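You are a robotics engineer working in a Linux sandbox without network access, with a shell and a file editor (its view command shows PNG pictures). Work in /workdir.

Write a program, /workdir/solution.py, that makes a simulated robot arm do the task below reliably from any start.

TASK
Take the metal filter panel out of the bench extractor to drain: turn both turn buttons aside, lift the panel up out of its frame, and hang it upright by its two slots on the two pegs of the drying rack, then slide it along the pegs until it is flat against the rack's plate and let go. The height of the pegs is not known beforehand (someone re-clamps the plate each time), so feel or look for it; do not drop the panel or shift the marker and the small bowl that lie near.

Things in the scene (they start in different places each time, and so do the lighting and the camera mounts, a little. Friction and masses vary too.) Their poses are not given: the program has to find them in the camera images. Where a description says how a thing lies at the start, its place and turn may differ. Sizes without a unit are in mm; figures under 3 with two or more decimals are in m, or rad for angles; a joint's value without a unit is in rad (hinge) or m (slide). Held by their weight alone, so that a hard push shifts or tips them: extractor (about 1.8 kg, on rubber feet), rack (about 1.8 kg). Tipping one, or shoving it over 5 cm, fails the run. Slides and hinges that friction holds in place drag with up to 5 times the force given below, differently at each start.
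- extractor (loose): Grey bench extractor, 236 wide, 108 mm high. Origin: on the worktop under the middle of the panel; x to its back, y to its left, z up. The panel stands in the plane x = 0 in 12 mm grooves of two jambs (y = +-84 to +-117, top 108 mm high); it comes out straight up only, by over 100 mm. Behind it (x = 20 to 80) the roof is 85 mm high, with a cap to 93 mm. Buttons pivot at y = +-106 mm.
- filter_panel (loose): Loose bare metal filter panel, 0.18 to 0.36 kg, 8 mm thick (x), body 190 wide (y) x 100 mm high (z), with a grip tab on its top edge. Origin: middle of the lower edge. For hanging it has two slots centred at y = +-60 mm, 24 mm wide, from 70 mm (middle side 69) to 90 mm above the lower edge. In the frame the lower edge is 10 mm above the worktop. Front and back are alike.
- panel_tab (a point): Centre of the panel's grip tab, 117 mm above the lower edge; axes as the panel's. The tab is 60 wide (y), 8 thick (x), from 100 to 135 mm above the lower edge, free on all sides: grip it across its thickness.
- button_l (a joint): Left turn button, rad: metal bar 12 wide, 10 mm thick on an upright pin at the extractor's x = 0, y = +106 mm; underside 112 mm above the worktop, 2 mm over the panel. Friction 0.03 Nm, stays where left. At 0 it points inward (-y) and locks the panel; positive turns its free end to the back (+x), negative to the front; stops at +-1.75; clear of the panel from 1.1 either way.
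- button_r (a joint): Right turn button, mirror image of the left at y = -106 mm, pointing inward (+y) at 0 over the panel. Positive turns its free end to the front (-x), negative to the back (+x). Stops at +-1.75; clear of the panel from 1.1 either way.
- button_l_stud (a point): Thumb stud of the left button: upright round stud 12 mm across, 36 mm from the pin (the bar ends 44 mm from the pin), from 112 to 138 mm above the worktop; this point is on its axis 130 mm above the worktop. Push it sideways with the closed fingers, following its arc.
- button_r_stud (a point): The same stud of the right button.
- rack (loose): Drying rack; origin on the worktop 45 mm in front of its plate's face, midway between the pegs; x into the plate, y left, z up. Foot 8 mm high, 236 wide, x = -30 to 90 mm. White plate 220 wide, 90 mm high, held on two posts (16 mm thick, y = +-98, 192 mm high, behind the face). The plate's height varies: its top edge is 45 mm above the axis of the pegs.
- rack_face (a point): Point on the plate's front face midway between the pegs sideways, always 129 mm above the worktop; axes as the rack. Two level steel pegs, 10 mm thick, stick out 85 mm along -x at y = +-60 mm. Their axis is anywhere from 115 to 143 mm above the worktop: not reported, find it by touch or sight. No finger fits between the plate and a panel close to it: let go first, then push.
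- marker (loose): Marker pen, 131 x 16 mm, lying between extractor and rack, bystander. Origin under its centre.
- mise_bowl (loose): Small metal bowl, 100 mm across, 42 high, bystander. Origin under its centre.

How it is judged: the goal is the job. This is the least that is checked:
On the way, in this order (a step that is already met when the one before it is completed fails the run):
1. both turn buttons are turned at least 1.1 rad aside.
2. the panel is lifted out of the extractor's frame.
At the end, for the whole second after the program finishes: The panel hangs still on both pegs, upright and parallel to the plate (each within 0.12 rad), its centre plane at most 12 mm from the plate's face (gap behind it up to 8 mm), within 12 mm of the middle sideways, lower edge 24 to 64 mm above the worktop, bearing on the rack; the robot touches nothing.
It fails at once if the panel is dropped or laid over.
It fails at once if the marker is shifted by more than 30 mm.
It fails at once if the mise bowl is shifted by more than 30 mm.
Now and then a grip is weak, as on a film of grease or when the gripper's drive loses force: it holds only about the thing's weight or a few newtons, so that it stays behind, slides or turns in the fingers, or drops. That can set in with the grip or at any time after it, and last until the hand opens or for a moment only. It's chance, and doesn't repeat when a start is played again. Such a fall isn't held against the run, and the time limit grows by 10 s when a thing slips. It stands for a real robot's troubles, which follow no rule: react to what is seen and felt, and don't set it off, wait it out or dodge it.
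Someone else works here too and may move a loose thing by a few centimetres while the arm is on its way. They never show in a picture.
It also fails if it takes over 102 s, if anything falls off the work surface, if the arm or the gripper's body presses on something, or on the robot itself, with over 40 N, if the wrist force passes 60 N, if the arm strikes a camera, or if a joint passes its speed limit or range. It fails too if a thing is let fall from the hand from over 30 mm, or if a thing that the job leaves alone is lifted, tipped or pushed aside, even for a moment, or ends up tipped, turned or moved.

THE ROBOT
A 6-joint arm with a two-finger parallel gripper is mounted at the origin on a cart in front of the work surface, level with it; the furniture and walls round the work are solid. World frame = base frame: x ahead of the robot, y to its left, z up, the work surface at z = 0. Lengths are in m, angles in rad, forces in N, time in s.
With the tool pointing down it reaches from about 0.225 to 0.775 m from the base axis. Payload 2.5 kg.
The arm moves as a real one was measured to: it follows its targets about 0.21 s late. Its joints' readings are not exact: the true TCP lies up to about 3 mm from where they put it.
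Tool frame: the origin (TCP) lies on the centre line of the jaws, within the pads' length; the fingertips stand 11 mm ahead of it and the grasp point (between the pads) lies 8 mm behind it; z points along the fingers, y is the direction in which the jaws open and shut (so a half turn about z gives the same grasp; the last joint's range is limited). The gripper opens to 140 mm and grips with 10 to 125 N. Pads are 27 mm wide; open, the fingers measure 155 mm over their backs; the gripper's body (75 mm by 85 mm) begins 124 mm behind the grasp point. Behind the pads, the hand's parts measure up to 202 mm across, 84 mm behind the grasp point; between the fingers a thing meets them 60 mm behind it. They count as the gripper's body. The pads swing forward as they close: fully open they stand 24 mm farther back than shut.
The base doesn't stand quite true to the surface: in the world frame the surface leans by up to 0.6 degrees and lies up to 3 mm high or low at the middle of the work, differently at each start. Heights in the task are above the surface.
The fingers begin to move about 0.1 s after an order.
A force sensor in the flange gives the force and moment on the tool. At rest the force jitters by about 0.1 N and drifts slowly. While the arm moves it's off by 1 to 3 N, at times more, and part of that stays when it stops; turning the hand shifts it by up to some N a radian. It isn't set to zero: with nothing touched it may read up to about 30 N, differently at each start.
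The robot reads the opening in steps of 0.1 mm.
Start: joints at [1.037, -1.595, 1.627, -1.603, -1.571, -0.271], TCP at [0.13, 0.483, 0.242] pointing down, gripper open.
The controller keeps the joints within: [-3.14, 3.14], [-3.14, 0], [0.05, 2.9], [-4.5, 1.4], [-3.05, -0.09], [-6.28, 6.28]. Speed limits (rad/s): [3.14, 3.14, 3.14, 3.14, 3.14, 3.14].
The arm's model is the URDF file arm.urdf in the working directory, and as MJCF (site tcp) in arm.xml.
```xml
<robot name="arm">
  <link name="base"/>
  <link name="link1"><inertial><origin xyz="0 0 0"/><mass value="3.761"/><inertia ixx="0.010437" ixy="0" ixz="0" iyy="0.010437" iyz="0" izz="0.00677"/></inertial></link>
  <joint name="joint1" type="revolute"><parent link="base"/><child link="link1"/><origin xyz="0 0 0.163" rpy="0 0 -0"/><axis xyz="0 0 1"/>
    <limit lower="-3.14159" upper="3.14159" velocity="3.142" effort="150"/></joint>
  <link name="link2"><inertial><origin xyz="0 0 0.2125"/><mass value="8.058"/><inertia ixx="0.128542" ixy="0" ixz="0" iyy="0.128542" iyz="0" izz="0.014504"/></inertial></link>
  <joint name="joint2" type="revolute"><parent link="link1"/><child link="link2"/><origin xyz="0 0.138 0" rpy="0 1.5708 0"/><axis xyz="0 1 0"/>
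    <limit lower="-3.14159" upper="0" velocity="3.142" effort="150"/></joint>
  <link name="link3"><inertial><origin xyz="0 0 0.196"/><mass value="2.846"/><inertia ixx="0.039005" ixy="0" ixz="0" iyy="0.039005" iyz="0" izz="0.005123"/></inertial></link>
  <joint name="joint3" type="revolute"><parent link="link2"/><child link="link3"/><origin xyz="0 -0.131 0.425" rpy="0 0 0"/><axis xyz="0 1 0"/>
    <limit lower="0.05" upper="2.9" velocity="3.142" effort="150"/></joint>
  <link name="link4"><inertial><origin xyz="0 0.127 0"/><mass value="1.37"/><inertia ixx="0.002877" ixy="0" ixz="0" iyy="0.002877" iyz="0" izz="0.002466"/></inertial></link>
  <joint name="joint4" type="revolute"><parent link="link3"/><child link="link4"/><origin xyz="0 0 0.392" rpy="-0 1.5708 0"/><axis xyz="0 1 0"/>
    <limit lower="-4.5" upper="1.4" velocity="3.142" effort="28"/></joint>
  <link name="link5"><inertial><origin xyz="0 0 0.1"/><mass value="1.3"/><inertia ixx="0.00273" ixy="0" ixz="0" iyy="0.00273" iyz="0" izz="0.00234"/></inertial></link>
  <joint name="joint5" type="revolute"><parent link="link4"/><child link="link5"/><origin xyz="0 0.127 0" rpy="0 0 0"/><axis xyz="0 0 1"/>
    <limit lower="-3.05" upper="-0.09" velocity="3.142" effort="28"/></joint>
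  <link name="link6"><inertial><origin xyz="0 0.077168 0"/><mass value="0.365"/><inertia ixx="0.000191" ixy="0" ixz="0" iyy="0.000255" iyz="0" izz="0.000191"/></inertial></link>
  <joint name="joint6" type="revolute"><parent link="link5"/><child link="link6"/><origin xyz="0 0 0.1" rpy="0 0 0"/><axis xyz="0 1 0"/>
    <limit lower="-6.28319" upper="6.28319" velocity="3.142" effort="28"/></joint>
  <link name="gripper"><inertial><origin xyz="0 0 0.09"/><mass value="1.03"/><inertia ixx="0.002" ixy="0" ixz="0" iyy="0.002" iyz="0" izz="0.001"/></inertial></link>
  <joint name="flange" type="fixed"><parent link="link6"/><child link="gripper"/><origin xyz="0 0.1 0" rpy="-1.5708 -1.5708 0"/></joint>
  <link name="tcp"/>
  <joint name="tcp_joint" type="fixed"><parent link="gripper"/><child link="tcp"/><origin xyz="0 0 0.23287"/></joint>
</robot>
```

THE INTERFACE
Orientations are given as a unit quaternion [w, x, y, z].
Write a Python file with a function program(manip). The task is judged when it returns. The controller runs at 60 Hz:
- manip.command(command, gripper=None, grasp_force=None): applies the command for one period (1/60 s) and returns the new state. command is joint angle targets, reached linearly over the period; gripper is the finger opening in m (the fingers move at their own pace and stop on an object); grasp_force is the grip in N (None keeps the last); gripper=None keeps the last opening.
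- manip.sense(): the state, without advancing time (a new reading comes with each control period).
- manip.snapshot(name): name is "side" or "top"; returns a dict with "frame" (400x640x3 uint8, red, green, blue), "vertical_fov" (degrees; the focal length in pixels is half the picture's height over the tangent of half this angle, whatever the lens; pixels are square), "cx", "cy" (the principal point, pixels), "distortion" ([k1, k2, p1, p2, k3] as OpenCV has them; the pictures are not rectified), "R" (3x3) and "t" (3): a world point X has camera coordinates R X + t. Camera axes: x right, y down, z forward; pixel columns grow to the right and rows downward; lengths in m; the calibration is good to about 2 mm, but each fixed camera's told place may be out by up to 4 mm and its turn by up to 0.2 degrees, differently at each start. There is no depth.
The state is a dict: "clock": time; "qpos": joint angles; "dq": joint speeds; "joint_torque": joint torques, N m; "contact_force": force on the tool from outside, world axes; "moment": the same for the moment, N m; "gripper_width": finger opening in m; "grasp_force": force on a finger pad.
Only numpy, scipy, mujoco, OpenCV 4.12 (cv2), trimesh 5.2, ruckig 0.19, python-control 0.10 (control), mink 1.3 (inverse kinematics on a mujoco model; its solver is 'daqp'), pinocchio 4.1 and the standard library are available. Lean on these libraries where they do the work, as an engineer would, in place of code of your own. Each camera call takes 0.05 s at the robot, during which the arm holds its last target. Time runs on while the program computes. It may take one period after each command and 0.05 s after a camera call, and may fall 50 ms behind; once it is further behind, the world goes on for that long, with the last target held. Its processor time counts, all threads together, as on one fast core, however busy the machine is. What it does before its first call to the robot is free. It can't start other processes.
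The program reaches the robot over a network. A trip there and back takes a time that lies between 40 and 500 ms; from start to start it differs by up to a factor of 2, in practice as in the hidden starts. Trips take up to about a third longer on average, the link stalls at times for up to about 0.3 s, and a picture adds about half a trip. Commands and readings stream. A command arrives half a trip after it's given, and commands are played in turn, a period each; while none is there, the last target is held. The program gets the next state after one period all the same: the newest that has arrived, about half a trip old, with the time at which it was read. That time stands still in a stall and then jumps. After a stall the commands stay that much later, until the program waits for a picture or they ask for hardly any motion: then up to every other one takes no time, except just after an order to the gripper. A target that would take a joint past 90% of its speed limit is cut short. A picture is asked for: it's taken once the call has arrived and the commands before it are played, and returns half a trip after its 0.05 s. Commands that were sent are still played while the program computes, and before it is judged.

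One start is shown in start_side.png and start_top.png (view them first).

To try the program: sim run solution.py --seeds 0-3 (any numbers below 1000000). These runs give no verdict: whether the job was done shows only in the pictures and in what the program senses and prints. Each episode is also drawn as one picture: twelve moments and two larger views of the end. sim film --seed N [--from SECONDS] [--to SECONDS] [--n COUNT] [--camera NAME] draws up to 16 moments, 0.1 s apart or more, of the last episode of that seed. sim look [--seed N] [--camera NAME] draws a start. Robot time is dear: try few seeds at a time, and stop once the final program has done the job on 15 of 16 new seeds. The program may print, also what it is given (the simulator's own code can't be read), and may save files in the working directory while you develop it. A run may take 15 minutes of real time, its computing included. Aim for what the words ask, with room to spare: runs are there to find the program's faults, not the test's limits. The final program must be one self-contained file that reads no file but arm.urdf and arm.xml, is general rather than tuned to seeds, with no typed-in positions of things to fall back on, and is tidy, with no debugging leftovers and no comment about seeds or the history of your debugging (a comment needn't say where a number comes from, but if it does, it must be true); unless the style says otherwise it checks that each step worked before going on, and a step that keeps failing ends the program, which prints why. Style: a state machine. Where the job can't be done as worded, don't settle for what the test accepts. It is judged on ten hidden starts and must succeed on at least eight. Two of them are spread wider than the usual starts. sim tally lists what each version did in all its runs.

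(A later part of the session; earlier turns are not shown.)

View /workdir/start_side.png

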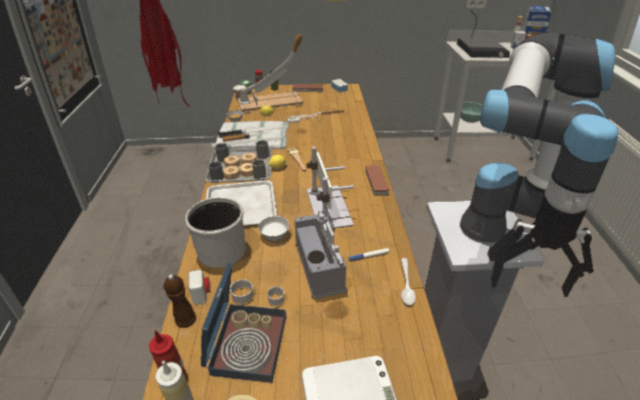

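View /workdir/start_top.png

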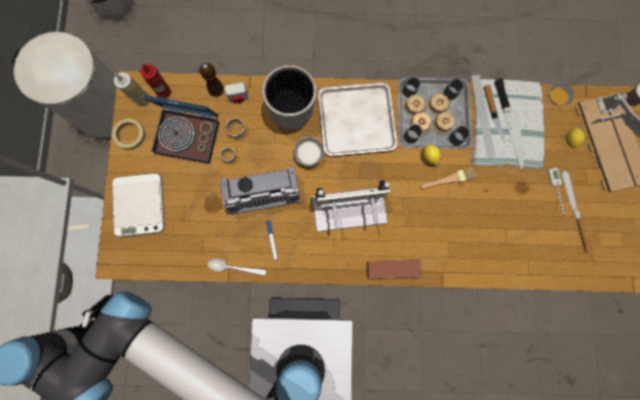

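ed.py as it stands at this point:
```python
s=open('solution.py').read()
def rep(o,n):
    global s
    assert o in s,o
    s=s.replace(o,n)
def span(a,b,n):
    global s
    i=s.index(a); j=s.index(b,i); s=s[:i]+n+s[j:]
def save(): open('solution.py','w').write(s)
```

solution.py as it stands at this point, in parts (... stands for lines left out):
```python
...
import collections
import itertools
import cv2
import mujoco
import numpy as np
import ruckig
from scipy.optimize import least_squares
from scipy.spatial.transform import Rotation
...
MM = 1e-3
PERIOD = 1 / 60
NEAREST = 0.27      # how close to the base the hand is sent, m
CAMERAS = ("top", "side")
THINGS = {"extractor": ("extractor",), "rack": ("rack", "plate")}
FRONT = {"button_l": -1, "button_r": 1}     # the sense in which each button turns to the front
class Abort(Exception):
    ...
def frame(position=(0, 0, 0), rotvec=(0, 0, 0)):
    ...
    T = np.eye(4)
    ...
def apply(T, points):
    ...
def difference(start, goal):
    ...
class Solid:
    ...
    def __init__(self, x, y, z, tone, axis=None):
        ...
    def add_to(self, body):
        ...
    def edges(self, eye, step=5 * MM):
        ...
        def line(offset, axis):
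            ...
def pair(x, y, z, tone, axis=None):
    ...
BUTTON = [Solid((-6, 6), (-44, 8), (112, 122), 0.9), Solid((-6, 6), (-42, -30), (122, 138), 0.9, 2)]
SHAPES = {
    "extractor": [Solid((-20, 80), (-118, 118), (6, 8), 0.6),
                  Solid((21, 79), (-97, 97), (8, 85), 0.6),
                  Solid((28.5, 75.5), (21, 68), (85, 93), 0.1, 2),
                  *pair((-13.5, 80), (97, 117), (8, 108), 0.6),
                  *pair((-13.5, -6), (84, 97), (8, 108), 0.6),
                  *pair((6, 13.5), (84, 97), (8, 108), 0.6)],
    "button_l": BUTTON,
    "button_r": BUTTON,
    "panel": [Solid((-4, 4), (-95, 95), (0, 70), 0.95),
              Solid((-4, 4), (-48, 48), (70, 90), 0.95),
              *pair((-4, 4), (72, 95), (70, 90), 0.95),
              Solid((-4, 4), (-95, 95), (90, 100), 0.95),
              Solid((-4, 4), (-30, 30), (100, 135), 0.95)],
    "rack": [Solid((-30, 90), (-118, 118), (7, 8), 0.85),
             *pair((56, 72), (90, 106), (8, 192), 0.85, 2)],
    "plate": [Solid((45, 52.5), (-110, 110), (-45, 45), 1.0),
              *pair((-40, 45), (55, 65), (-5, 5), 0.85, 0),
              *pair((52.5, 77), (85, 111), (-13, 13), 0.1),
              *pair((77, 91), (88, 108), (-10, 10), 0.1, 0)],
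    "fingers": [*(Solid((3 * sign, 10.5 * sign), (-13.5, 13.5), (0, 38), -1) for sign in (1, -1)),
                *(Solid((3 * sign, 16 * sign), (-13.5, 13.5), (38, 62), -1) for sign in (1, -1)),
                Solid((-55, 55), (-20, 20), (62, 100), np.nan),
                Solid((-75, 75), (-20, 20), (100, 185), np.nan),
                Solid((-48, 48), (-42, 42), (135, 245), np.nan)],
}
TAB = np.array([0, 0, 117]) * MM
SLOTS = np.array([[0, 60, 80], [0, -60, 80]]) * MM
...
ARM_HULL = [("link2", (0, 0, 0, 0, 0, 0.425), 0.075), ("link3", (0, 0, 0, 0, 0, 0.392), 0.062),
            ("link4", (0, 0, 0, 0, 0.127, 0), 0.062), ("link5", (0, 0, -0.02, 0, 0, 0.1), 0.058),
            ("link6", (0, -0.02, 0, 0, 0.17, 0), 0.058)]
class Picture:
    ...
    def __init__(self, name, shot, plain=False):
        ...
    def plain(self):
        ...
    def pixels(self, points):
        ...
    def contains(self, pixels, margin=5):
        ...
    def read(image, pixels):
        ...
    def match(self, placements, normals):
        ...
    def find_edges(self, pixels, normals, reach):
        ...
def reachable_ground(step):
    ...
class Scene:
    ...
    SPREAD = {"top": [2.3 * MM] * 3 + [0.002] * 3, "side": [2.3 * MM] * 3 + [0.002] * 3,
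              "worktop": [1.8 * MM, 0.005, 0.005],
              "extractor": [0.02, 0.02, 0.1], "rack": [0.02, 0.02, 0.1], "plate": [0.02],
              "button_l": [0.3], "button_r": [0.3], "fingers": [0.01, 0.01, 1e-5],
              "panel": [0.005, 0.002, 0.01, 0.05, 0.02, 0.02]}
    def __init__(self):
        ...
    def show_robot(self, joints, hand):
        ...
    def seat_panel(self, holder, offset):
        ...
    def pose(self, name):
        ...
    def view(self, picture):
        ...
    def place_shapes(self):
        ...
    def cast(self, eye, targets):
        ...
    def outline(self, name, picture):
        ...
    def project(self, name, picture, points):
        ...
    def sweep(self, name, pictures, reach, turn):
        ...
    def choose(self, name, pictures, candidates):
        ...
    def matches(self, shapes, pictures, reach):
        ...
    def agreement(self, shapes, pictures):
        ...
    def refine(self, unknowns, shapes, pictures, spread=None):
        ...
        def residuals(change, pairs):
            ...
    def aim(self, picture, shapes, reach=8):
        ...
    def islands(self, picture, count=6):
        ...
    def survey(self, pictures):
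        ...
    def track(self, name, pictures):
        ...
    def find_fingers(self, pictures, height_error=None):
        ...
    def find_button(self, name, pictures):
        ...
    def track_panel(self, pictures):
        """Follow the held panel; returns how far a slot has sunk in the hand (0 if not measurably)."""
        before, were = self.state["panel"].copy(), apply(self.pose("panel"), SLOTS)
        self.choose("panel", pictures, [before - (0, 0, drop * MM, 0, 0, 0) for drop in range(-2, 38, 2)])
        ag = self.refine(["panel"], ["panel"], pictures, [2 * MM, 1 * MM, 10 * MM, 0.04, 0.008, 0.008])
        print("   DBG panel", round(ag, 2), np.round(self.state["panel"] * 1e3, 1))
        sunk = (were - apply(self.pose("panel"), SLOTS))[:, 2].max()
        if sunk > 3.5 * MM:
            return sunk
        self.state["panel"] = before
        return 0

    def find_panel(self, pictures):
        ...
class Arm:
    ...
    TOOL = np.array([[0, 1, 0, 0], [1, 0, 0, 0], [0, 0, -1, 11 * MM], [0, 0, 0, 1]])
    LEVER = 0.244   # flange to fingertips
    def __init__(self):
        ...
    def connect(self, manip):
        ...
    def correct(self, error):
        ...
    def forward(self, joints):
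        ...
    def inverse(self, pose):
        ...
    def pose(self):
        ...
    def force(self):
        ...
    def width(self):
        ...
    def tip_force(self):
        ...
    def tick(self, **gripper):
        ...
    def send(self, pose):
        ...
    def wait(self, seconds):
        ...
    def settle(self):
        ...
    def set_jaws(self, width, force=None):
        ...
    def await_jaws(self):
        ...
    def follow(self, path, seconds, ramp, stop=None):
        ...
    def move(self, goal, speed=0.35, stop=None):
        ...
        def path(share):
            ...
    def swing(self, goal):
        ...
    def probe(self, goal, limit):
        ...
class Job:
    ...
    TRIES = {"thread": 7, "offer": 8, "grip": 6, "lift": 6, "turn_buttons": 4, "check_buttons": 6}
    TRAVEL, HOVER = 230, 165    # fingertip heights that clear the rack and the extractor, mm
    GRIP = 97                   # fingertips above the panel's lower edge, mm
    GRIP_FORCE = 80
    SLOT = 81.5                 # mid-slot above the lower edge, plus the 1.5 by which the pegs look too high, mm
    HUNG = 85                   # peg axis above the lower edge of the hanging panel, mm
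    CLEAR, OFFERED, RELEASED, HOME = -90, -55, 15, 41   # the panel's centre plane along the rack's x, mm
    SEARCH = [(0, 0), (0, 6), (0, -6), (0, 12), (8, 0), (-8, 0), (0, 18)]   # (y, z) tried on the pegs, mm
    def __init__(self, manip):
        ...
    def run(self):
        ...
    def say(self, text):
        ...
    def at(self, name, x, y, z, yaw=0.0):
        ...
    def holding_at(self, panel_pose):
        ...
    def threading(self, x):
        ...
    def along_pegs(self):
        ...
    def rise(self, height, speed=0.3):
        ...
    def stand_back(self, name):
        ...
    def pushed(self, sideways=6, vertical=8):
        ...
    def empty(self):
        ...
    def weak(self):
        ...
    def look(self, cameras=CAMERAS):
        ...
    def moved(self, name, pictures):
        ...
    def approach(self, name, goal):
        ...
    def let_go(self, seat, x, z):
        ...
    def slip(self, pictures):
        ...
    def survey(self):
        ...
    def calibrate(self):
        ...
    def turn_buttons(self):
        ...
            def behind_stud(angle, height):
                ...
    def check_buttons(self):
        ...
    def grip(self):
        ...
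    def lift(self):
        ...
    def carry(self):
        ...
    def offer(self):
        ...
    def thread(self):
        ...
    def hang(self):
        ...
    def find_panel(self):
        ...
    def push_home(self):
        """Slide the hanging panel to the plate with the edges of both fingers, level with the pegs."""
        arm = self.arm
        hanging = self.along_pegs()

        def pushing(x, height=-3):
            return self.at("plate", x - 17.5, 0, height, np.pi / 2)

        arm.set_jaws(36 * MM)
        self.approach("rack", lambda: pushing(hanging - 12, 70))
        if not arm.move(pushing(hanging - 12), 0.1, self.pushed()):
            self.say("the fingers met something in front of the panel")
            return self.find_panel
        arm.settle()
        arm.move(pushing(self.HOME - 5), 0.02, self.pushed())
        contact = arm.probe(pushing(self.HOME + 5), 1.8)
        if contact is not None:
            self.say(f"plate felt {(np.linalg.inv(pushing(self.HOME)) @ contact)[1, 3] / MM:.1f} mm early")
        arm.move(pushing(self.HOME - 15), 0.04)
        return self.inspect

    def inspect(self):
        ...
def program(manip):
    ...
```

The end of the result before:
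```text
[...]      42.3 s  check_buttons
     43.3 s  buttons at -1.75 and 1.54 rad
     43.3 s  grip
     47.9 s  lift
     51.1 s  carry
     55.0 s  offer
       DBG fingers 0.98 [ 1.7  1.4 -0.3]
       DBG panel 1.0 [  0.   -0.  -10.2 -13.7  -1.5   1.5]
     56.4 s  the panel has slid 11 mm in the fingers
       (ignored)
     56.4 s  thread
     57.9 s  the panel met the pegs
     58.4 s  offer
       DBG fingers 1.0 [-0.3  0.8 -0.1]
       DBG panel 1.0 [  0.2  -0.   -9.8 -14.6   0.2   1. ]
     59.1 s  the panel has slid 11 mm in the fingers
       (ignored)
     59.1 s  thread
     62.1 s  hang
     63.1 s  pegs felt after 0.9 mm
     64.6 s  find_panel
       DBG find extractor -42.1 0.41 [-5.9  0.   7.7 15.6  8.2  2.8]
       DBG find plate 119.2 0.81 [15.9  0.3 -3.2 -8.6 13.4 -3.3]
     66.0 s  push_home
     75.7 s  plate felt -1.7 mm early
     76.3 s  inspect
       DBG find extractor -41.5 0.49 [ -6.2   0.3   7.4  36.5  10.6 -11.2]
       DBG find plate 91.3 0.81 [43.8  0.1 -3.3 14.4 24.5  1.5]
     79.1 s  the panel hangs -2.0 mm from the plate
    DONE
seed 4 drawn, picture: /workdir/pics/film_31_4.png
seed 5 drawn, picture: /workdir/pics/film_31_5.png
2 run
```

```bash
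cd /workdir; sed -i '/DBG/d; s/        ag = self.refine/        self.refine/' solution.py; python3 - <<'E'
from ed import *
span("        contact = arm.probe(pushing","        arm.move(pushing(self.HOME - 15)",'''        contact = arm.probe(pushing(self.HOME + 5), 1.8)
        self.say("plate not felt" if contact is None else "plate felt")
''')
save()
E
awk 'length>120{print FILENAME": "FNR}' solution.py; cat solution.py | sed -n 1,420p
```

```bash
cd /workdir; sed -n '421,$p' solution.py
```

```text
solution.py: 349
"""Take the filter panel out of the bench extractor and hang it on the drying rack.

Scene fits box-and-cylinder models to the edges in the camera pictures, Arm makes
guarded Cartesian moves, and Job is the state machine that does the work.
"""
import collections
import itertools

import cv2
import mujoco
import numpy as np
import ruckig
from scipy.optimize import least_squares
from scipy.spatial.transform import Rotation

cv2.setNumThreads(1)
MM = 1e-3
PERIOD = 1 / 60
NEAREST = 0.27      # how close to the base the hand is sent, m
CAMERAS = ("top", "side")
THINGS = {"extractor": ("extractor",), "rack": ("rack", "plate")}
FRONT = {"button_l": -1, "button_r": 1}     # the sense in which each button turns to the front


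class Abort(Exception):
    """The job cannot go on; the message says why."""


# ---------------------------------------------------------------- geometry

def frame(position=(0, 0, 0), rotvec=(0, 0, 0)):
    """Homogeneous transform from a position and a rotation vector."""
    T = np.eye(4)
    T[:3, :3] = cv2.Rodrigues(np.array(rotvec, float))[0]
    T[:3, 3] = position
    return T


def apply(T, points):
    return np.asarray(points) @ T[:3, :3].T + T[:3, 3]


def difference(start, goal):
    """Shift and rotation vector, in world axes, from one pose to another."""
    return np.r_[goal[:3, 3] - start[:3, 3], Rotation.from_matrix(goal[:3, :3] @ start[:3, :3].T).as_rotvec()]


class Solid:
    """A box, or a cylinder along `axis`, given by its extents in mm.

    Its tone is its brightness relative to the worktop; NaN marks a hull that only hides things.
    """

    def __init__(self, x, y, z, tone, axis=None):
        extents = np.sort(np.array([x, y, z], float)) * MM
        self.centre = extents.mean(1)
        self.half = (extents[:, 1] - extents[:, 0]) / 2
        self.tone, self.axis = tone, axis

    def add_to(self, body):
        if self.axis is None:
            return body.add_geom(type=mujoco.mjtGeom.mjGEOM_BOX, pos=self.centre, size=self.half)
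        reach = np.eye(3)[self.axis] * self.half
        return body.add_geom(type=mujoco.mjtGeom.mjGEOM_CYLINDER, size=[self.half[self.axis - 1], 0, 0],
                             fromto=np.r_[self.centre - reach, self.centre + reach])

    def edges(self, eye, step=5 * MM):
        """Rows of (point, tangent) along every line that may show as an edge from `eye`."""
        unit, rows = np.eye(3), []

        def line(offset, axis):
            count = max(1, int(2 * self.half[axis] / step))
            along = ((np.arange(count) + 0.5) / count * 2 - 1) * self.half[axis]
            rows.append(np.c_[self.centre + offset + np.outer(along, unit[axis]),
                              np.tile(unit[axis], (count, 1))])

        if self.axis is None:
            for axis, a, b in itertools.product(range(3), (-1, 1), (-1, 1)):
                line((a * unit[axis - 1] + b * unit[axis - 2]) * self.half, axis)
        else:
            axis, radius = unit[self.axis], self.half[self.axis - 1]
            side = np.cross(axis, eye - self.centre)
            side /= np.linalg.norm(side)
            angles = np.linspace(0, 2 * np.pi, max(8, int(2 * np.pi * radius / step)), endpoint=False)
            ring = np.outer(np.cos(angles), side) + np.outer(np.sin(angles), np.cross(axis, side))
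            for sign in (-1, 1):
                line(sign * radius * side, self.axis)
                rows.append(np.c_[self.centre + sign * axis * self.half + radius * ring, np.cross(axis, ring)])
        return np.vstack(rows)


def pair(x, y, z, tone, axis=None):
    """A solid and its mirror image in y."""
    return [Solid(x, sign * np.array(y), z, tone, axis) for sign in (1, -1)]


# Sizes that the task does not give were estimated from camera pictures.
BUTTON = [Solid((-6, 6), (-44, 8), (112, 122), 0.9), Solid((-6, 6), (-42, -30), (122, 138), 0.9, 2)]
SHAPES = {
    "extractor": [Solid((-20, 80), (-118, 118), (6, 8), 0.6),
                  Solid((21, 79), (-97, 97), (8, 85), 0.6),
                  Solid((28.5, 75.5), (21, 68), (85, 93), 0.1, 2),
                  *pair((-13.5, 80), (97, 117), (8, 108), 0.6),
                  *pair((-13.5, -6), (84, 97), (8, 108), 0.6),
                  *pair((6, 13.5), (84, 97), (8, 108), 0.6)],
    "button_l": BUTTON,
    "button_r": BUTTON,
    "panel": [Solid((-4, 4), (-95, 95), (0, 70), 0.95),
              Solid((-4, 4), (-48, 48), (70, 90), 0.95),
              *pair((-4, 4), (72, 95), (70, 90), 0.95),
              Solid((-4, 4), (-95, 95), (90, 100), 0.95),
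              Solid((-4, 4), (-30, 30), (100, 135), 0.95)],
    "rack": [Solid((-30, 90), (-118, 118), (7, 8), 0.85),
             *pair((56, 72), (90, 106), (8, 192), 0.85, 2)],
    "plate": [Solid((45, 52.5), (-110, 110), (-45, 45), 1.0),
              *pair((-40, 45), (55, 65), (-5, 5), 0.85, 0),
              *pair((52.5, 77), (85, 111), (-13, 13), 0.1),
              *pair((77, 91), (88, 108), (-10, 10), 0.1, 0)],
    "fingers": [*(Solid((3 * sign, 10.5 * sign), (-13.5, 13.5), (0, 38), -1) for sign in (1, -1)),
                *(Solid((3 * sign, 16 * sign), (-13.5, 13.5), (38, 62), -1) for sign in (1, -1)),
                Solid((-55, 55), (-20, 20), (62, 100), np.nan),
                Solid((-75, 75), (-20, 20), (100, 185), np.nan),
                Solid((-48, 48), (-42, 42), (135, 245), np.nan)],
}
TAB = np.array([0, 0, 117]) * MM
SLOTS = np.array([[0, 60, 80], [0, -60, 80]]) * MM
# Generous hull of the arm, to tell what it hides: link, end points, radius.
ARM_HULL = [("link2", (0, 0, 0, 0, 0, 0.425), 0.075), ("link3", (0, 0, 0, 0, 0, 0.392), 0.062),
            ("link4", (0, 0, 0, 0, 0.127, 0), 0.062), ("link5", (0, 0, -0.02, 0, 0, 0.1), 0.058),
            ("link6", (0, -0.02, 0, 0, 0.17, 0), 0.058)]


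# ---------------------------------------------------------------- vision

class Picture:
    """A snapshot, reduced to a channel that is zero on the worktop, lit or shaded.

    A `plain` picture keeps the red channel instead, in which the black fingers stand out.
    """

    def __init__(self, name, shot, plain=False):
        self.name, self.shot = name, shot
        self.focal = len(shot["frame"]) / 2 / np.tan(np.radians(shot["vertical_fov"]) / 2)
        self.centre = np.array([shot["cx"], shot["cy"]])
        self.distortion = shot["distortion"]
        self.told_view = frame(shot["t"])
        self.told_view[:3, :3] = shot["R"]
        light = cv2.LUT(shot["frame"], (np.arange(256, dtype=np.float32) / 255) ** 2.2)
        red, _, blue = self.read(light, self.pixels(apply(self.told_view, reachable_ground(0.02)))).T
        ratio = float(np.median(blue / (red + 1e-4)))
        self.linear = (light[..., 2] - ratio * light[..., 0]) / ((1 - ratio) * float(np.median(red)))
        if plain:
            self.linear = light[..., 0] / float(np.median(red))
        self.grey = 1.3 * (np.sqrt(np.maximum(self.linear, 0) + 0.09) - 0.3)
        smooth = cv2.GaussianBlur(self.grey, (0, 0), 1.0)
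        self.slope = np.dstack([cv2.Sobel(smooth, -1, *order, scale=1 / 8) for order in ((1, 0), (0, 1))])

    def plain(self):
        return Picture(self.name, self.shot, plain=True)

    def pixels(self, points):
        """Pixel positions of points given in camera axes."""
        k1, k2, p1, p2, k3 = self.distortion
        x, y = points[..., 0] / points[..., 2], points[..., 1] / points[..., 2]
        r2 = x * x + y * y
        radial = 1 + r2 * (k1 + r2 * (k2 + r2 * k3)) + 2 * (p1 * y + p2 * x)
        return np.stack([x * radial + p2 * r2, y * radial + p1 * r2], -1) * self.focal + self.centre

    def contains(self, pixels, margin=5):
        return np.all((pixels > margin) & (pixels < np.array(self.grey.shape[::-1]) - margin), 1)

    @staticmethod
    def read(image, pixels):
        grid = pixels.astype(np.float32).reshape(-1, pixels.shape[-2], 2)
        return cv2.remap(image, grid, None, cv2.INTER_LINEAR).reshape(pixels.shape[:-1] + image.shape[2:])

    def match(self, placements, normals):
        """For each placement of an outline, about how many of its points lie on an edge."""
        return np.tanh(np.einsum("snk,nk->sn", self.read(self.slope, placements), normals) / 0.06).sum(1)

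    def find_edges(self, pixels, normals, reach):
        """Distance along each normal to the nearby step to brighter, and whether there is one."""
        offsets = np.arange(-reach - 1, reach + 1.01, 0.5)
        profile = self.read(self.linear, pixels[:, None] + offsets[:, None] * normals[:, None])
        rise, offsets = profile[:, 2:] - profile[:, :-2], offsets[2:-2]
        before, at, after = rise[:, :-2], rise[:, 1:-1], rise[:, 2:]
        contrast = at / np.sqrt(np.maximum(profile[:, 2:-2], 0) + 0.09)
        merit = np.where((at >= before) & (at > after) & (contrast > 0.06), contrast, 0)
        merit = merit * np.exp(-(offsets / reach) ** 2)
        best = (np.arange(len(pixels)), merit.argmax(1))
        bend = np.minimum(before[best] - 2 * at[best] + after[best], -1e-6)
        return offsets[best[1]] + 0.25 * (before[best] - after[best]) / bend, merit[best] > 0


def reachable_ground(step):
    """Points on the worktop in front of the robot and within its reach."""
    x, y = np.meshgrid(np.arange(0.3, 0.775, step), np.arange(-0.7, 0.7, step))
    inside = np.hypot(x, y) < 0.775
    return np.c_[x[inside], y[inside], np.zeros(inside.sum())]


class Scene:
    """The estimated state of the bench, refined by fitting the shapes' edges to pictures."""

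    # Expected spread of each group of unknowns about its starting value.
    SPREAD = {"top": [2.3 * MM] * 3 + [0.002] * 3, "side": [2.3 * MM] * 3 + [0.002] * 3,
              "worktop": [1.8 * MM, 0.005, 0.005],
              "extractor": [0.02, 0.02, 0.1], "rack": [0.02, 0.02, 0.1], "plate": [0.02],
              "button_l": [0.3], "button_r": [0.3], "fingers": [0.01, 0.01, 1e-5],
              "panel": [0.005, 0.002, 0.01, 0.05, 0.02, 0.02]}

    def __init__(self):
        self.state = {name: np.zeros(len(spread)) for name, spread in self.SPREAD.items()}
        self.state["plate"][0] = 129 * MM
        self.middle = reachable_ground(0.02).mean(0)[:2]
        self.known = set()
        self.hand = frame()
        self.seat = ("extractor", frame((0, 0, 10 * MM)))
        spec = mujoco.MjSpec.from_file("arm.xml")
        for link, ends, radius in ARM_HULL:
            spec.body(link).add_geom(type=mujoco.mjtGeom.mjGEOM_CAPSULE, fromto=ends, size=[radius, 0, 0])
        for name, solids in SHAPES.items():
            body = spec.worldbody.add_body(name=name, mocap=True, explicitinertial=True,
                                           ipos=[0, 0, 0], mass=1, inertia=[1, 1, 1])
            for solid in solids:
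                solid.add_to(body)
        self.model = spec.compile()
        self.data = mujoco.MjData(self.model)
        self.tone = np.full(self.model.ngeom, np.nan)
        self.top = np.zeros(self.model.ngeom)
        for name, solids in SHAPES.items():
            for geom, solid in enumerate(solids, self.model.body(name).geomadr[0]):
                self.tone[geom] = solid.tone
                self.top[geom] = -np.inf if solid.axis == 0 else solid.centre[2] + solid.half[2]

    def show_robot(self, joints, hand):
        self.data.qpos[:], self.hand = joints, hand

    def seat_panel(self, holder, offset):
        self.seat, self.state["panel"] = (holder, offset), np.zeros(6)

    def pose(self, name):
        value = self.state[name]
        if name == "panel":
            return self.pose(self.seat[0]) @ self.seat[1] @ frame(TAB + value[:3], value[3:]) @ frame(-TAB)
        if name == "fingers":
            return frame(value) @ self.hand
        if name == "plate":
            return self.pose("rack") @ frame((0, 0, value[0]))
        if name == "button_l":
            return self.pose("extractor") @ frame((0, 106 * MM, 0), (0, 0, value[0]))
        if name == "button_r":
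            return self.pose("extractor") @ frame((0, -106 * MM, 0), (0, 0, np.pi + value[0]))
        height, slope = self.state["worktop"][0], self.state["worktop"][1:]
        place = (value[0], value[1], height + slope @ (value[:2] - self.middle))
        return frame(place, (slope[1], -slope[0], 0)) @ frame(rotvec=(0, 0, value[2]))

    def view(self, picture):
        error = self.state[picture.name]
        return frame(error[:3], error[3:]) @ picture.told_view

    def place_shapes(self):
        for name in SHAPES:
            pose = self.pose(name) if name in self.known else frame((0, 0, 10))
            slot = self.model.body(name).mocapid[0]
            self.data.mocap_pos[slot] = pose[:3, 3]
            mujoco.mju_mat2Quat(self.data.mocap_quat[slot], pose[:3, :3].ravel())
        mujoco.mj_kinematics(self.model, self.data)

    def cast(self, eye, targets):
        """The geom seen towards each target, and how bright it should look (NaN on the robot)."""
        rays = targets - eye
        rays /= np.linalg.norm(rays, axis=1, keepdims=True)
        geom, distance = np.zeros(len(rays), np.int32), np.zeros(len(rays))
        mujoco.mj_multiRay(self.model, self.data, eye, rays.ravel(), None, True, -1,
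                           geom, distance, None, len(rays), 5.0)
        body = self.model.geom_bodyid[geom]
        height = np.sum((eye + rays * distance[:, None] - self.data.xpos[body]) * self.data.xmat[body][:, 2::3], 1)
        light = np.where(height > self.top[geom] - 1e-5, 1.0, 0.55)
        return geom, np.where(geom < 0, 0, self.tone[geom] * light)

    def outline(self, name, picture):
        """Visible edge points of a shape in its own axes, with image normals towards the bright side."""
        self.place_shapes()
        pose, view = self.pose(name), self.view(picture)
        eye = np.linalg.inv(view)[:3, 3].copy()
        own_eye = apply(np.linalg.inv(pose), eye)
        edges = [solid.edges(own_eye) for solid in SHAPES[name]]
        owner = self.model.body(name).geomadr[0] + np.repeat(np.arange(len(edges)), [len(e) for e in edges])
        points, tangents = np.hsplit(np.vstack(edges), 2)
        across = np.cross(tangents, points - own_eye)
        across *= 1.5 * MM / np.linalg.norm(across, axis=1, keepdims=True)
        (geom_a, light_a), (geom_b, light_b) = (self.cast(eye, apply(pose, points + s * across)) for s in (1, -1))
        keep = (np.abs(light_a - light_b) > 0.2) & ((geom_a == owner) | (geom_b == owner))
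        keep &= picture.contains(self.project(name, picture, points))
        if not keep.any():
            return points[keep], np.zeros((0, 2))
        near_a, near_b = (self.cast(eye, apply(pose, points[keep] + s * across[keep]))[1] for s in (0.1, -0.1))
        keep[keep] = np.abs(near_a - near_b) > 0.2
        points, across = points[keep], (across * np.sign(light_a - light_b)[:, None])[keep]
        normals = picture.pixels(apply(view @ pose, points + across)) - picture.pixels(apply(view @ pose, points))
        return points, normals / np.linalg.norm(normals, axis=1, keepdims=True)

    def project(self, name, picture, points):
        return picture.pixels(apply(self.view(picture) @ self.pose(name), points))

    def sweep(self, name, pictures, reach, turn):
        """Move a thing on the worktop to its best match on a grid round its estimate; returns the match."""
        steps = np.arange(-reach, reach + 1e-6, 5 * MM)
        shifts = np.array([(x, y, 0) for x in steps for y in steps])
        start, best = self.state[name].copy(), (-np.inf, None)
        for yaw in start[2] + np.arange(-turn, turn + 1e-6, 0.05):
            self.state[name][2] = yaw
            match, count = np.zeros(len(shifts)), 20
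            for picture in pictures:
                points, normals = (rows[::2] for rows in self.outline(name, picture))
                if len(points):
                    view = self.view(picture)
                    seen = apply(view @ self.pose(name), points) + (shifts @ view[:3, :3].T)[:, None]
                    match += picture.match(picture.pixels(seen), normals)
                    count += len(points)
            if match.max() / count > best[0]:
                best = (match.max() / count, np.r_[start[:2] + shifts[match.argmax(), :2], yaw])
        self.state[name] = best[1]
        return best[0]

    def choose(self, name, pictures, candidates):
        """Set a shape's unknowns to the candidate whose edges the pictures support most."""
        support = np.zeros(len(candidates))
        for i, candidate in enumerate(candidates):
            self.state[name] = np.array(candidate, float, ndmin=1)
            for picture in pictures:
                points, normals = self.outline(name, picture)
                if len(points):
                    pixels = self.project(name, picture, points)
                    rise = picture.read(picture.grey, pixels + normals) - picture.read(picture.grey, pixels - normals)
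                    support[i] += np.sum(np.tanh(rise / 0.25) - 0.3)
        self.state[name] = np.array(candidates[support.argmax()], float, ndmin=1)
        return support.max()

    def matches(self, shapes, pictures, reach):
        """Pair visible model edges with picture edges; also returns how many were looked for."""
        pairs, sought = [], 0
        for name, picture in itertools.product(shapes, pictures):
            points, normals = self.outline(name, picture)
            if len(points):
                pixels = self.project(name, picture, points)
                offset, found = picture.find_edges(pixels, normals, reach)
                pairs.append((name, picture, points[found], normals[found], (pixels + offset[:, None] * normals)[found]))
                sought += len(points)
        return pairs, sought

    def agreement(self, shapes, pictures):
        """Share of the shapes' visible edges that the pictures show within a pixel."""
        pairs, sought = self.matches(shapes, pictures, 1.0)
        return sum(len(points) for _, _, points, _, _ in pairs) / max(sought, 1)

    def refine(self, unknowns, shapes, pictures, spread=None):
        """Robust least-squares fit of the unknowns to the shapes' edges; returns the agreement."""
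        start = np.concatenate([self.state[name] for name in unknowns])
        prior = np.concatenate([self.state[name] * (name in SHAPES) for name in unknowns])
        spread = np.concatenate([spread or self.SPREAD[name] for name in unknowns])
        cuts = np.cumsum([len(self.state[name]) for name in unknowns])[:-1]

        def residuals(change, pairs):
            self.state.update(zip(unknowns, np.split(prior + change * spread, cuts)))
            rows = [change]
            for name, picture, points, normals, seen in pairs:
                miss = np.sum((self.project(name, picture, points) - seen) * normals, 1)
                rows.append(0.6 * np.sign(miss) * np.sqrt(np.log1p((miss / 0.7) ** 2)))
            return np.concatenate(rows)

        change = (start - prior) / spread
        for reach in (3.0, 2.0, 1.5):
            pairs, _ = self.matches(shapes, pictures, reach)
            change = least_squares(residuals, change, args=(pairs,), ftol=1e-4, max_nfev=12).x
            residuals(change, pairs)
        return self.agreement(shapes, pictures)

    def aim(self, picture, shapes, reach=8):
        """Turn a camera's estimate by the whole pixels that best lay the shapes on its picture."""
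        shifts = np.array(list(itertools.product(range(-reach, reach + 1), repeat=2)), float)
        match = np.zeros(len(shifts))
        for name in shapes:
            points, normals = self.outline(name, picture)
            if len(points):
                match += picture.match(self.project(name, picture, points) + shifts[:, None], normals)
        right, down = shifts[match.argmax()] / picture.focal
        self.state[picture.name] = self.state[picture.name] + (0, 0, 0, -down, right, 0)

    def islands(self, picture, count=6):
        """Worktop positions of the patches most like a lone thing of about 230 by 110 mm."""
        ground = reachable_ground(0.01) + (0, 0, 0.04)
        seen = apply(self.view(picture), ground)
        scale = picture.focal / seen[:, 2].mean()
        covered = (picture.grey > 0.12).astype(np.float32)
        inner, outer = (cv2.blur(covered, (int(w * scale), int(h * scale))) for w, h in ((0.22, 0.11), (0.30, 0.22)))
        merit = picture.read(inner - 0.9 * outer, picture.pixels(seen))
        for _ in range(count):
            place = ground[merit.argmax(), :2]
            merit[np.linalg.norm(ground[:, :2] - place, axis=1) < 0.08] = -np.inf
            yield place

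    def survey(self, pictures):
        """Find extractor and rack from scratch, along with the cameras' and the worktop's errors."""
        top, side = pictures
        for name in (*CAMERAS, "worktop"):
            self.state[name][:] = 0
        places = list(self.islands(top))
        found = {"extractor": [], "rack": []}
        for name, parts in THINGS.items():
            self.known = {*parts, "panel"} if name == "extractor" else set(parts)
            for x, y in places:
                self.state[name] = np.array([x - 30 * MM, y, 0])
                found[name].append((self.sweep(name, [top], 0.04, 0.7), self.state[name].copy()))
        apart = [(e, r) for e, r in itertools.product(*found.values()) if np.linalg.norm((e[1] - r[1])[:2]) > 0.12]
        extractor, rack = max(apart, key=lambda both: both[0][0] + both[1][0])
        self.state.update(extractor=extractor[1], rack=rack[1])
        self.known = set(SHAPES)
        self.refine(list(THINGS), list(THINGS), [top])
```

```text
        self.aim(side, list(THINGS))
        self.refine([*THINGS, *CAMERAS, "worktop"], list(THINGS), pictures)
        self.choose("plate", pictures, np.arange(111, 148, 2) * MM)
        self.refine([*THINGS, "plate", *CAMERAS, "worktop"], [*THINGS, "plate"], pictures)
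        return min(self.agreement([name], [picture]) for name in (*THINGS, "plate") for picture in pictures)

    def track(self, name, pictures):
        """Follow a thing; returns how far its ends have moved (0 if not measurably), None if it is lost."""
        before, ends = self.state[name].copy(), [(0, 0.1, 0), (0, -0.1, 0)]
        were = apply(self.pose(name), ends)
        for turn in (0, 0.4):
            self.state[name] = before.copy()
            self.sweep(name, pictures, 0.07, turn)
            agreement = self.refine([name], THINGS[name], pictures)
            shift = np.linalg.norm(apply(self.pose(name), ends) - were, axis=1).max()
            if agreement > 0.55 and shift < 2.5 * MM:
                self.state[name] = before
                return 0
        if agreement > 0.55:
            return shift
        self.state[name] = before
        return None

    def find_fingers(self, pictures, height_error=None):
        """How far the fingers are from where the joints put them, or None if they are not recognised.

        With the error in height given the search is wide; without, it is for a small drift.
        """
        pictures, spread = [picture.plain() for picture in pictures], [3 * MM, 3 * MM, 1.2 * MM]
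        if height_error is not None:
            steps, spread = np.arange(-16, 17, 2) * MM, None
            self.choose("fingers", pictures, [(x, y, height_error) for x in steps for y in steps[::2]])
        agreement = self.refine(["fingers"], ["fingers"], pictures, spread)
        error, self.state["fingers"] = self.state["fingers"], np.zeros(3)
        return error if agreement > 0.6 else None

    def find_button(self, name, pictures):
        self.choose(name, pictures, np.linspace(-1.75, 1.75, 51))
        return self.state[name][0]

    def track_panel(self, pictures):
        """Follow the held panel; returns how far a slot has sunk in the hand (0 if not measurably)."""
        before, were = self.state["panel"].copy(), apply(self.pose("panel"), SLOTS)
        self.choose("panel", pictures, [before - (0, 0, drop * MM, 0, 0, 0) for drop in range(-2, 38, 2)])
        self.refine(["panel"], ["panel"], pictures, [2 * MM, 1 * MM, 10 * MM, 0.04, 0.008, 0.008])
        sunk = (were - apply(self.pose("panel"), SLOTS))[:, 2].max()
        if sunk > 3.5 * MM:
            return sunk
        self.state["panel"] = before
        return 0

    def find_panel(self, pictures):
        """Look for the panel in the extractor and along the pegs; returns which holds it, if either."""
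        self.known.add("panel")
        found = []
        for holder, height, places in (("extractor", 10, [0]), ("plate", -85, np.arange(-38, 43, 2))):
            self.seat_panel(holder, frame((0, 0, height * MM)))
            support = self.choose("panel", pictures, [(x * MM, 0, 0, 0, 0, 0) for x in places])
            agreement = self.refine(["panel"], ["panel"], pictures)
            found.append((agreement * (support > 0), self.seat, self.state["panel"] * (holder == "plate")))
        agreement, self.seat, self.state["panel"] = max(found, key=lambda option: option[0])
        return self.seat[0] if agreement > 0.5 else None


# ---------------------------------------------------------------- motion

class Arm:
    """Cartesian moves of the hand frame: origin at the closed fingertips, x along the jaws, z up the fingers."""

    TOOL = np.array([[0, 1, 0, 0], [1, 0, 0, 0], [0, 0, -1, 11 * MM], [0, 0, 0, 1]])
    LEVER = 0.244   # flange to fingertips

    def __init__(self):
        self.model = mujoco.MjModel.from_xml_path("arm.xml")
        self.data = mujoco.MjData(self.model)
        self.offset = np.zeros(3)

    def connect(self, manip):
        self.manip = manip
        self.state = manip.sense()
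        self.joints = np.array(self.state["qpos"])
        self.target = self.forward(self.joints)
        self.forces = collections.deque([self.tip_force()], maxlen=3)

    def correct(self, error):
        """Take into account that the hand is `error` away from where the joints put it."""
        self.offset = self.offset + error
        self.target = self.forward(self.joints)

    def forward(self, joints):
        self.data.qpos[:] = joints
        mujoco.mj_kinematics(self.model, self.data)
        tool = frame(self.data.site_xpos[0] + self.offset)
        tool[:3, :3] = self.data.site_xmat[0].reshape(3, 3)
        return tool @ self.TOOL

    def inverse(self, pose):
        joints, jacobian = self.joints.copy(), np.zeros((6, 6))
        for _ in range(30):
            error = difference(self.forward(joints), pose)
            if np.abs(error).max() < 1e-6:
                return joints
            mujoco.mj_comPos(self.model, self.data)
            mujoco.mj_jacSite(self.model, self.data, jacobian[:3], jacobian[3:], 0)
            step = np.linalg.solve(jacobian, error)
            joints = np.clip(joints + step / max(1, np.abs(step).max() / 0.2), *self.model.jnt_range.T)
        raise Abort("a pose is out of the arm's reach")

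    @property
    def pose(self):
        return self.forward(self.state["qpos"])

    @property
    def force(self):
        return np.mean(self.forces, 0)

    @property
    def width(self):
        return self.state["gripper_width"]

    def tip_force(self):
        """Force on the downward fingertips; sideways it is taken from the moment, which drifts less."""
        moment = self.state["moment"]
        return np.array([-moment[1] / self.LEVER, moment[0] / self.LEVER, self.state["contact_force"][2]])

    def tick(self, **gripper):
        self.state = self.manip.command(self.joints, **gripper)
        self.forces.append(self.tip_force())

    def send(self, pose):
        self.target, self.joints = pose, self.inverse(pose)
        self.tick()

    def wait(self, seconds):
        for _ in range(round(seconds / PERIOD)):
            self.tick()

    def settle(self):
        """Hold the target until the readings show the arm at rest on it."""
        for _ in range(round(1.5 / PERIOD)):
            self.tick()
            if np.abs(self.state["qpos"] - self.joints).max() < 1e-3 and np.abs(self.state["dq"]).max() < 0.01:
                break

    def set_jaws(self, width, force=None):
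        self.tick(gripper=width, grasp_force=force)

    def await_jaws(self):
        """Wait until the fingers have had time to start and then stand still."""
        self.wait(0.5)
        width, since = self.width, self.state["clock"]
        for _ in range(round(3 / PERIOD)):
            self.tick()
            if abs(self.width - width) > 0.15 * MM:
                width, since = self.width, self.state["clock"]
            elif self.state["clock"] - since > 0.2:
                break

    def follow(self, path, seconds, ramp, stop=None):
        """Run through path(0..1), `seconds` long at full speed; returns False if `stop` cut it short."""
        plan = ruckig.InputParameter(1)
        plan.current_position, plan.target_position = [0.0], [max(seconds, 1e-3)]
        plan.max_velocity, plan.max_acceleration, plan.max_jerk = [1.0], [1.5 / ramp], [4.5 / ramp ** 2]
        trajectory = ruckig.Trajectory(1)
        ruckig.Ruckig(1).calculate(plan, trajectory)
        for time in np.arange(PERIOD, trajectory.duration + PERIOD, PERIOD):
            self.send(path(trajectory.at_time(time)[0][0] / plan.target_position[0]))
            if stop and stop():
                return False
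        return True

    def move(self, goal, speed=0.35, stop=None):
        """Straight move; returns False if `stop` cut it short."""
        start, step = self.target, difference(self.target, goal)

        def path(share):
            pose = frame(start[:3, 3] + share * step[:3], share * step[3:])
            pose[:3, :3] = pose[:3, :3] @ start[:3, :3]
            return pose

        seconds = max(np.linalg.norm(step[:3]) / speed, np.linalg.norm(step[3:]) / 1.5)
        return self.follow(path, seconds, min(0.4, 0.15 + speed), stop)

    def swing(self, goal):
        """Move round the base rather than past it, by interpolating the joints."""
        start, end = self.joints, self.inverse(goal)
        self.follow(lambda share: self.forward(start + share * (end - start)), np.abs(end - start).max() / 1.2, 0.4)

    def probe(self, goal, limit):
        """Creep towards `goal` until resisted by `limit` newtons; stays at and returns the contact pose.

        The target never leads the newest reading by much, which bounds the force whatever the link does.
        """
        self.settle()
        start, rest, way = self.target, self.force, difference(self.target, goal)[:3]
        length, sent = np.linalg.norm(way), 0
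        way /= length
        for _ in range(round(length / (1.5 * MM) / PERIOD)):
            reached = difference(start, self.pose)[:3] @ way
            if (rest - self.force) @ way > limit:
                self.send(frame(reached * way) @ start)
                return self.target
            if sent >= length:
                break
            sent = min(sent + 4 * MM * PERIOD, reached + 1.0 * MM)
            self.send(frame(sent * way) @ start)
        return None


# ---------------------------------------------------------------- the job

class Job:
    """State machine: every state acts, checks the outcome and returns the next state."""

    TRIES = {"thread": 7, "offer": 8, "grip": 6, "lift": 6, "turn_buttons": 4, "check_buttons": 6}
    TRAVEL, HOVER = 230, 165    # fingertip heights that clear the rack and the extractor, mm
    GRIP = 97                   # fingertips above the panel's lower edge, mm
    GRIP_FORCE = 80
    SLOT = 81.5                 # mid-slot above the lower edge, plus the 1.5 by which the pegs look too high, mm
    HUNG = 85                   # peg axis above the lower edge of the hanging panel, mm
    CLEAR, OFFERED, RELEASED, HOME = -90, -55, 15, 41   # the panel's centre plane along the rack's x, mm
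    SEARCH = [(0, 0), (0, 6), (0, -6), (0, 12), (8, 0), (-8, 0), (0, 18)]   # (y, z) tried on the pegs, mm

    def __init__(self, manip):
        self.scene, self.arm = Scene(), Arm()
        self.arm.connect(manip)
        self.manip = manip
        self.visits = collections.Counter()
        self.locked = list(FRONT)
        self.misses = 0

    def run(self):
        state = self.survey
        while state:
            name = state.__name__
            self.visits[name] += 1
            if self.visits[name] > self.TRIES.get(name, 3):
                raise Abort(f"step '{name}' keeps failing")
            self.say(name)
            state = state()

    # -- helpers

    def say(self, text):
        print(f"{self.arm.state['clock']:5.1f} s  {text}")

    def at(self, name, x, y, z, yaw=0.0):
        """A pose given in mm in a shape's axes."""
        return self.scene.pose(name) @ frame(np.array([x, y, z]) * MM, (0, 0, yaw))

    def holding_at(self, panel_pose):
        """The hand pose that puts the held panel at the given pose."""
        return panel_pose @ np.linalg.inv(self.scene.pose("panel")) @ self.scene.pose("fingers")

    def threading(self, x):
        """The hand pose that has the slots round the pegs' axes, the panel at `x` mm in the rack."""
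        y, z = self.SEARCH[self.misses]
        return self.holding_at(self.at("plate", x, y, z - self.SLOT))

    def along_pegs(self):
        """Where the panel's slots are along the rack's x, in mm."""
        return (np.linalg.inv(self.scene.pose("plate")) @ self.at("panel", 0, 0, self.HUNG))[0, 3] / MM

    def rise(self, height, speed=0.3):
        """Go straight up until the fingertips are `height` mm high."""
        climb = height * MM - self.arm.target[2, 3]
        if climb > 5 * MM:
            self.arm.move(frame((0, 0, climb)) @ self.arm.target, speed)

    def stand_back(self, name):
        """Take the hand towards the base, out of both cameras' view of a thing."""
        goal = self.at(name, -150, 0, self.TRAVEL)
        goal[0, 3] = max(goal[0, 3], NEAREST)
        self.rise(self.TRAVEL)
        self.arm.move(goal)

    def pushed(self, sideways=6, vertical=8):
        """A test for a change of more than so many newtons from the force felt now."""
        rest = self.arm.force
        return lambda: np.linalg.norm((self.arm.force - rest) / (sideways, sideways, vertical)) > 1

    def empty(self):
        return self.arm.width < 2.5 * MM

    def weak(self):
        return self.arm.state["grasp_force"] < self.GRIP_FORCE / 3

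    def look(self, cameras=CAMERAS):
        self.arm.settle()
        self.scene.show_robot(self.arm.state["qpos"], self.arm.pose)
        return [Picture(name, self.manip.snapshot(name)) for name in cameras]

    def moved(self, name, pictures):
        """Bring a thing's pose up to date; returns whether it has been moved."""
        shift = self.scene.track(name, pictures)
        if shift is None:
            shift = self.scene.track(name, self.look())
        if shift is None:
            raise Abort(f"lost sight of the {name}")
        if shift:
            self.say(f"the {name} has moved by {shift / MM:.0f} mm")
        return shift > 0

    def approach(self, name, goal):
        """Go to goal(), following the thing it refers to until that is seen to have stayed put."""
        for _ in range(4):
            self.arm.move(goal())
            pictures = self.look(["side"])
            if not self.moved(name, pictures):
                return pictures
        raise Abort(f"the {name} keeps moving")

    def let_go(self, seat, x, z):
        """Open the fingers and leave upwards; the panel is expected at (x, 0, z) mm on `seat`."""
        self.arm.settle()
        self.arm.set_jaws(22 * MM)
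        self.arm.await_jaws()
        self.scene.seat_panel(seat, frame((x * MM, 0, z * MM)))
        self.rise(self.TRAVEL, 0.15)

    def slip(self, pictures):
        """Measure how the panel sits in the hand; returns how far it has slid since last seen."""
        drift = self.scene.find_fingers(pictures)
        if drift is not None:
            self.arm.correct(drift)
            self.scene.show_robot(self.arm.state["qpos"], self.arm.pose)
        slid = self.scene.track_panel(pictures)
        if slid:
            self.say(f"the panel has slid {slid / MM:.0f} mm in the fingers")
        return slid

    # -- states

    def survey(self):
        if self.scene.survey(self.look()) < 0.5:
            self.say("extractor and rack not recognised")
            return self.survey
        self.say(f"pegs seen {self.scene.state['plate'][0] / MM:.0f} mm above the worktop")
        return self.calibrate

    def calibrate(self):
        """Tie the arm to the cameras: look at the fingers, then touch the extractor's roof."""
        arm, scene = self.arm, self.scene
        arm.set_jaws(6 * MM, 40)
        self.rise(self.TRAVEL)
        arm.swing(self.at("extractor", -80, 0, self.TRAVEL))
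        self.moved("extractor", self.look())
        arm.move(self.at("extractor", -80, 30 * (self.visits["calibrate"] - 1), self.HOVER))
        pictures, shown = self.look(["side"]), (arm.state["qpos"], arm.pose)
        arm.set_jaws(0)
        self.approach("extractor", lambda: self.at("extractor", 50, -20, self.HOVER))
        roof = None
        if arm.move(self.at("extractor", 50, -20, 97), 0.1, self.pushed()):
            roof = arm.probe(self.at("extractor", 50, -20, 75), 2.5)
        self.rise(self.HOVER)
        if roof is None:
            self.say("the roof was not felt where expected")
            return self.calibrate
        scene.show_robot(*shown)
        error = scene.find_fingers(pictures, self.at("extractor", 50, -20, 85)[2, 3] - roof[2, 3])
        if error is None:
            self.say("the fingers were not recognised")
            return self.calibrate
        arm.correct(error)
        self.say(f"hand corrected by {np.round(error / MM, 1)} mm")
        return self.turn_buttons

    def turn_buttons(self):
        """Sweep each stud round to the front with the back of the closed fingers."""
        arm = self.arm
        arm.set_jaws(0, 40)
        for name in self.locked:
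            front = FRONT[name]

            def behind_stud(angle, height):
                pivot = self.at("extractor", 0, -106 * front, height, front * angle)
                return pivot @ frame((13.5 * MM, 36 * MM * front, 0))

            self.approach("extractor", lambda: behind_stud(-0.7, self.HOVER))
            if arm.move(behind_stud(-0.7, 127), 0.08, self.pushed()):
                if arm.follow(lambda share: behind_stud(-0.7 + 2.2 * share, 127), 2.0, 0.3, self.pushed(20, 20)):
                    arm.move(arm.target @ frame((4 * MM, 0, 0)), 0.03)
            self.rise(self.HOVER)
        return self.check_buttons

    def check_buttons(self):
        self.stand_back("extractor")
        pictures = self.look()
        self.moved("extractor", pictures)
        self.moved("rack", pictures)
        angles = {name: self.scene.find_button(name, pictures) for name in FRONT}
        self.say("buttons at " + " and ".join(f"{angle:.2f}" for angle in angles.values()) + " rad")
        self.locked = [name for name, angle in angles.items() if abs(angle) < 1.25]
        return self.turn_buttons if self.locked else self.grip

    def grip(self):
        arm = self.arm
        arm.set_jaws(30 * MM)
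        self.approach("extractor", lambda: self.at("panel", 0, 0, 160))
        if not arm.move(self.at("panel", 0, 0, self.GRIP), 0.08, self.pushed()):
            self.say("the fingers met something on the way to the tab")
            return self.find_panel
        arm.settle()
        arm.set_jaws(0, self.GRIP_FORCE)
        arm.await_jaws()
        if self.empty() or arm.width > 12 * MM:
            self.say("the tab is not between the fingers")
            self.let_go("extractor", 0, 10)
            return self.find_panel
        self.scene.seat_panel("fingers", frame((0, 0, -self.GRIP * MM)))
        return self.lift

    def lift(self):
        """Draw the panel up, checking that it follows the hand while the grooves still hold it."""
        arm, start, jammed = self.arm, self.arm.target, self.pushed(20, 20)
        sound = all(arm.move(start @ frame((0, 0, height * MM)), speed, lambda: jammed() or self.weak())
                    for height, speed in ((6, 0.012), (70, 0.12)))
        drawn = arm.target[2, 3] - start[2, 3]
        pictures = self.look(["side"])
        if self.empty():
            return self.find_panel
        slid = self.slip(pictures)
        if slid or not sound or self.weak():
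            self.say("the panel does not come up properly: putting it back")
            arm.move(arm.target @ frame((0, 0, min(slid + 3 * MM - drawn, 0))), 0.06, self.pushed())
            self.let_go("extractor", 0, 10)
            return self.find_panel
        arm.move(arm.target @ frame((0, 0, 200 * MM - drawn)), 0.2, self.empty)
        return self.find_panel if self.empty() else self.carry

    def carry(self):
        """Cross above everything and come down well in front of the pegs."""
        arm = self.arm
        if arm.move(self.holding_at(self.at("rack", self.CLEAR, 0, 210)), stop=self.empty):
            self.moved("rack", self.look(["side"]))
            arm.move(self.holding_at(self.at("plate", self.CLEAR, 0, -self.SLOT)), 0.25, self.empty)
            self.moved("rack", self.look(["side"]))
        return self.find_panel if self.empty() else self.offer

    def offer(self):
        """Hold the slots in front of the pegs' tips and see that neither has shifted."""
        self.arm.move(self.threading(self.OFFERED), 0.08, self.pushed(2))
        pictures = self.look(["side"])
        if self.empty():
            return self.find_panel
        if any([self.moved("rack", pictures), self.slip(pictures)]):
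            self.misses = 0
            self.arm.move(self.threading(self.OFFERED), 0.08)
        return self.thread

    def thread(self):
        """Pass the slots over the pegs and on towards the plate."""
        blocked = self.pushed(2)
        if all(self.arm.move(self.threading(x), speed, lambda: blocked() or self.empty())
               for x, speed in ((-48, 0.04), (-38, 0.01), (self.RELEASED, 0.06))):
            return self.hang
        if self.empty():
            return self.find_panel
        self.say("the panel met the pegs")
        self.arm.move(self.threading(self.OFFERED), 0.06)
        self.misses += 1
        if self.misses == len(self.SEARCH):
            raise Abort("the slots do not go onto the pegs")
        return self.offer

    def hang(self):
        """Lower the panel until the pegs bear it, and let go."""
        start = self.arm.target
        borne = self.arm.probe(frame((0, 0, -13 * MM)) @ start, 2)
        if self.empty():
            return self.find_panel
        if borne is None:
            self.say("the pegs do not bear the panel")
            self.arm.move(start, 0.06)
            return self.offer
        self.say(f"pegs felt after {(start[2, 3] - borne[2, 3]) / MM:.1f} mm")
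        self.let_go("plate", self.RELEASED, -self.HUNG)
        return self.find_panel

    def find_panel(self):
        """With the hand empty, see where the panel is and carry on from there."""
        scene = self.scene
        if scene.seat[0] == "fingers":
            self.say("the panel has slipped out of the fingers")
        self.stand_back(min(THINGS, key=lambda name: np.linalg.norm(scene.state[name][:2] - self.arm.target[:2, 3])))
        pictures = self.look()
        scene.known.discard("panel")
        for name in THINGS:
            self.moved(name, pictures)
        seat = scene.find_panel(pictures)
        if seat == "extractor":
            return self.check_buttons
        if seat == "plate":
            return self.push_home
        raise Abort("the panel is neither in the extractor nor on the pegs")

    def push_home(self):
        """Slide the hanging panel to the plate with the edges of both fingers, level with the pegs."""
        arm = self.arm
        hanging = self.along_pegs()

        def pushing(x, height=-3):
            return self.at("plate", x - 17.5, 0, height, np.pi / 2)

        arm.set_jaws(36 * MM)
        self.approach("rack", lambda: pushing(hanging - 12, 70))
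        if not arm.move(pushing(hanging - 12), 0.1, self.pushed()):
            self.say("the fingers met something in front of the panel")
            return self.find_panel
        arm.settle()
        arm.move(pushing(self.HOME - 5), 0.02, self.pushed())
        contact = arm.probe(pushing(self.HOME + 5), 1.8)
        self.say("plate not felt" if contact is None else "plate felt")
        arm.move(pushing(self.HOME - 15), 0.04)
        return self.inspect

    def inspect(self):
        self.stand_back("rack")
        pictures = self.look()
        self.moved("rack", pictures)
        if self.scene.find_panel(pictures) != "plate":
            return self.find_panel
        gap = self.HOME - self.along_pegs()
        self.say(f"the panel hangs {gap:.1f} mm from the plate")
        askew = np.abs(self.scene.state["panel"][3:]).max()
        return self.push_home if gap > 3.5 or askew > 0.1 else None


def program(manip):
    try:
        Job(manip).run()
        print("Done: the panel hangs on both pegs, flat against the plate.")
    except Abort as reason:
        print(f"Stopped: {reason}.")
```

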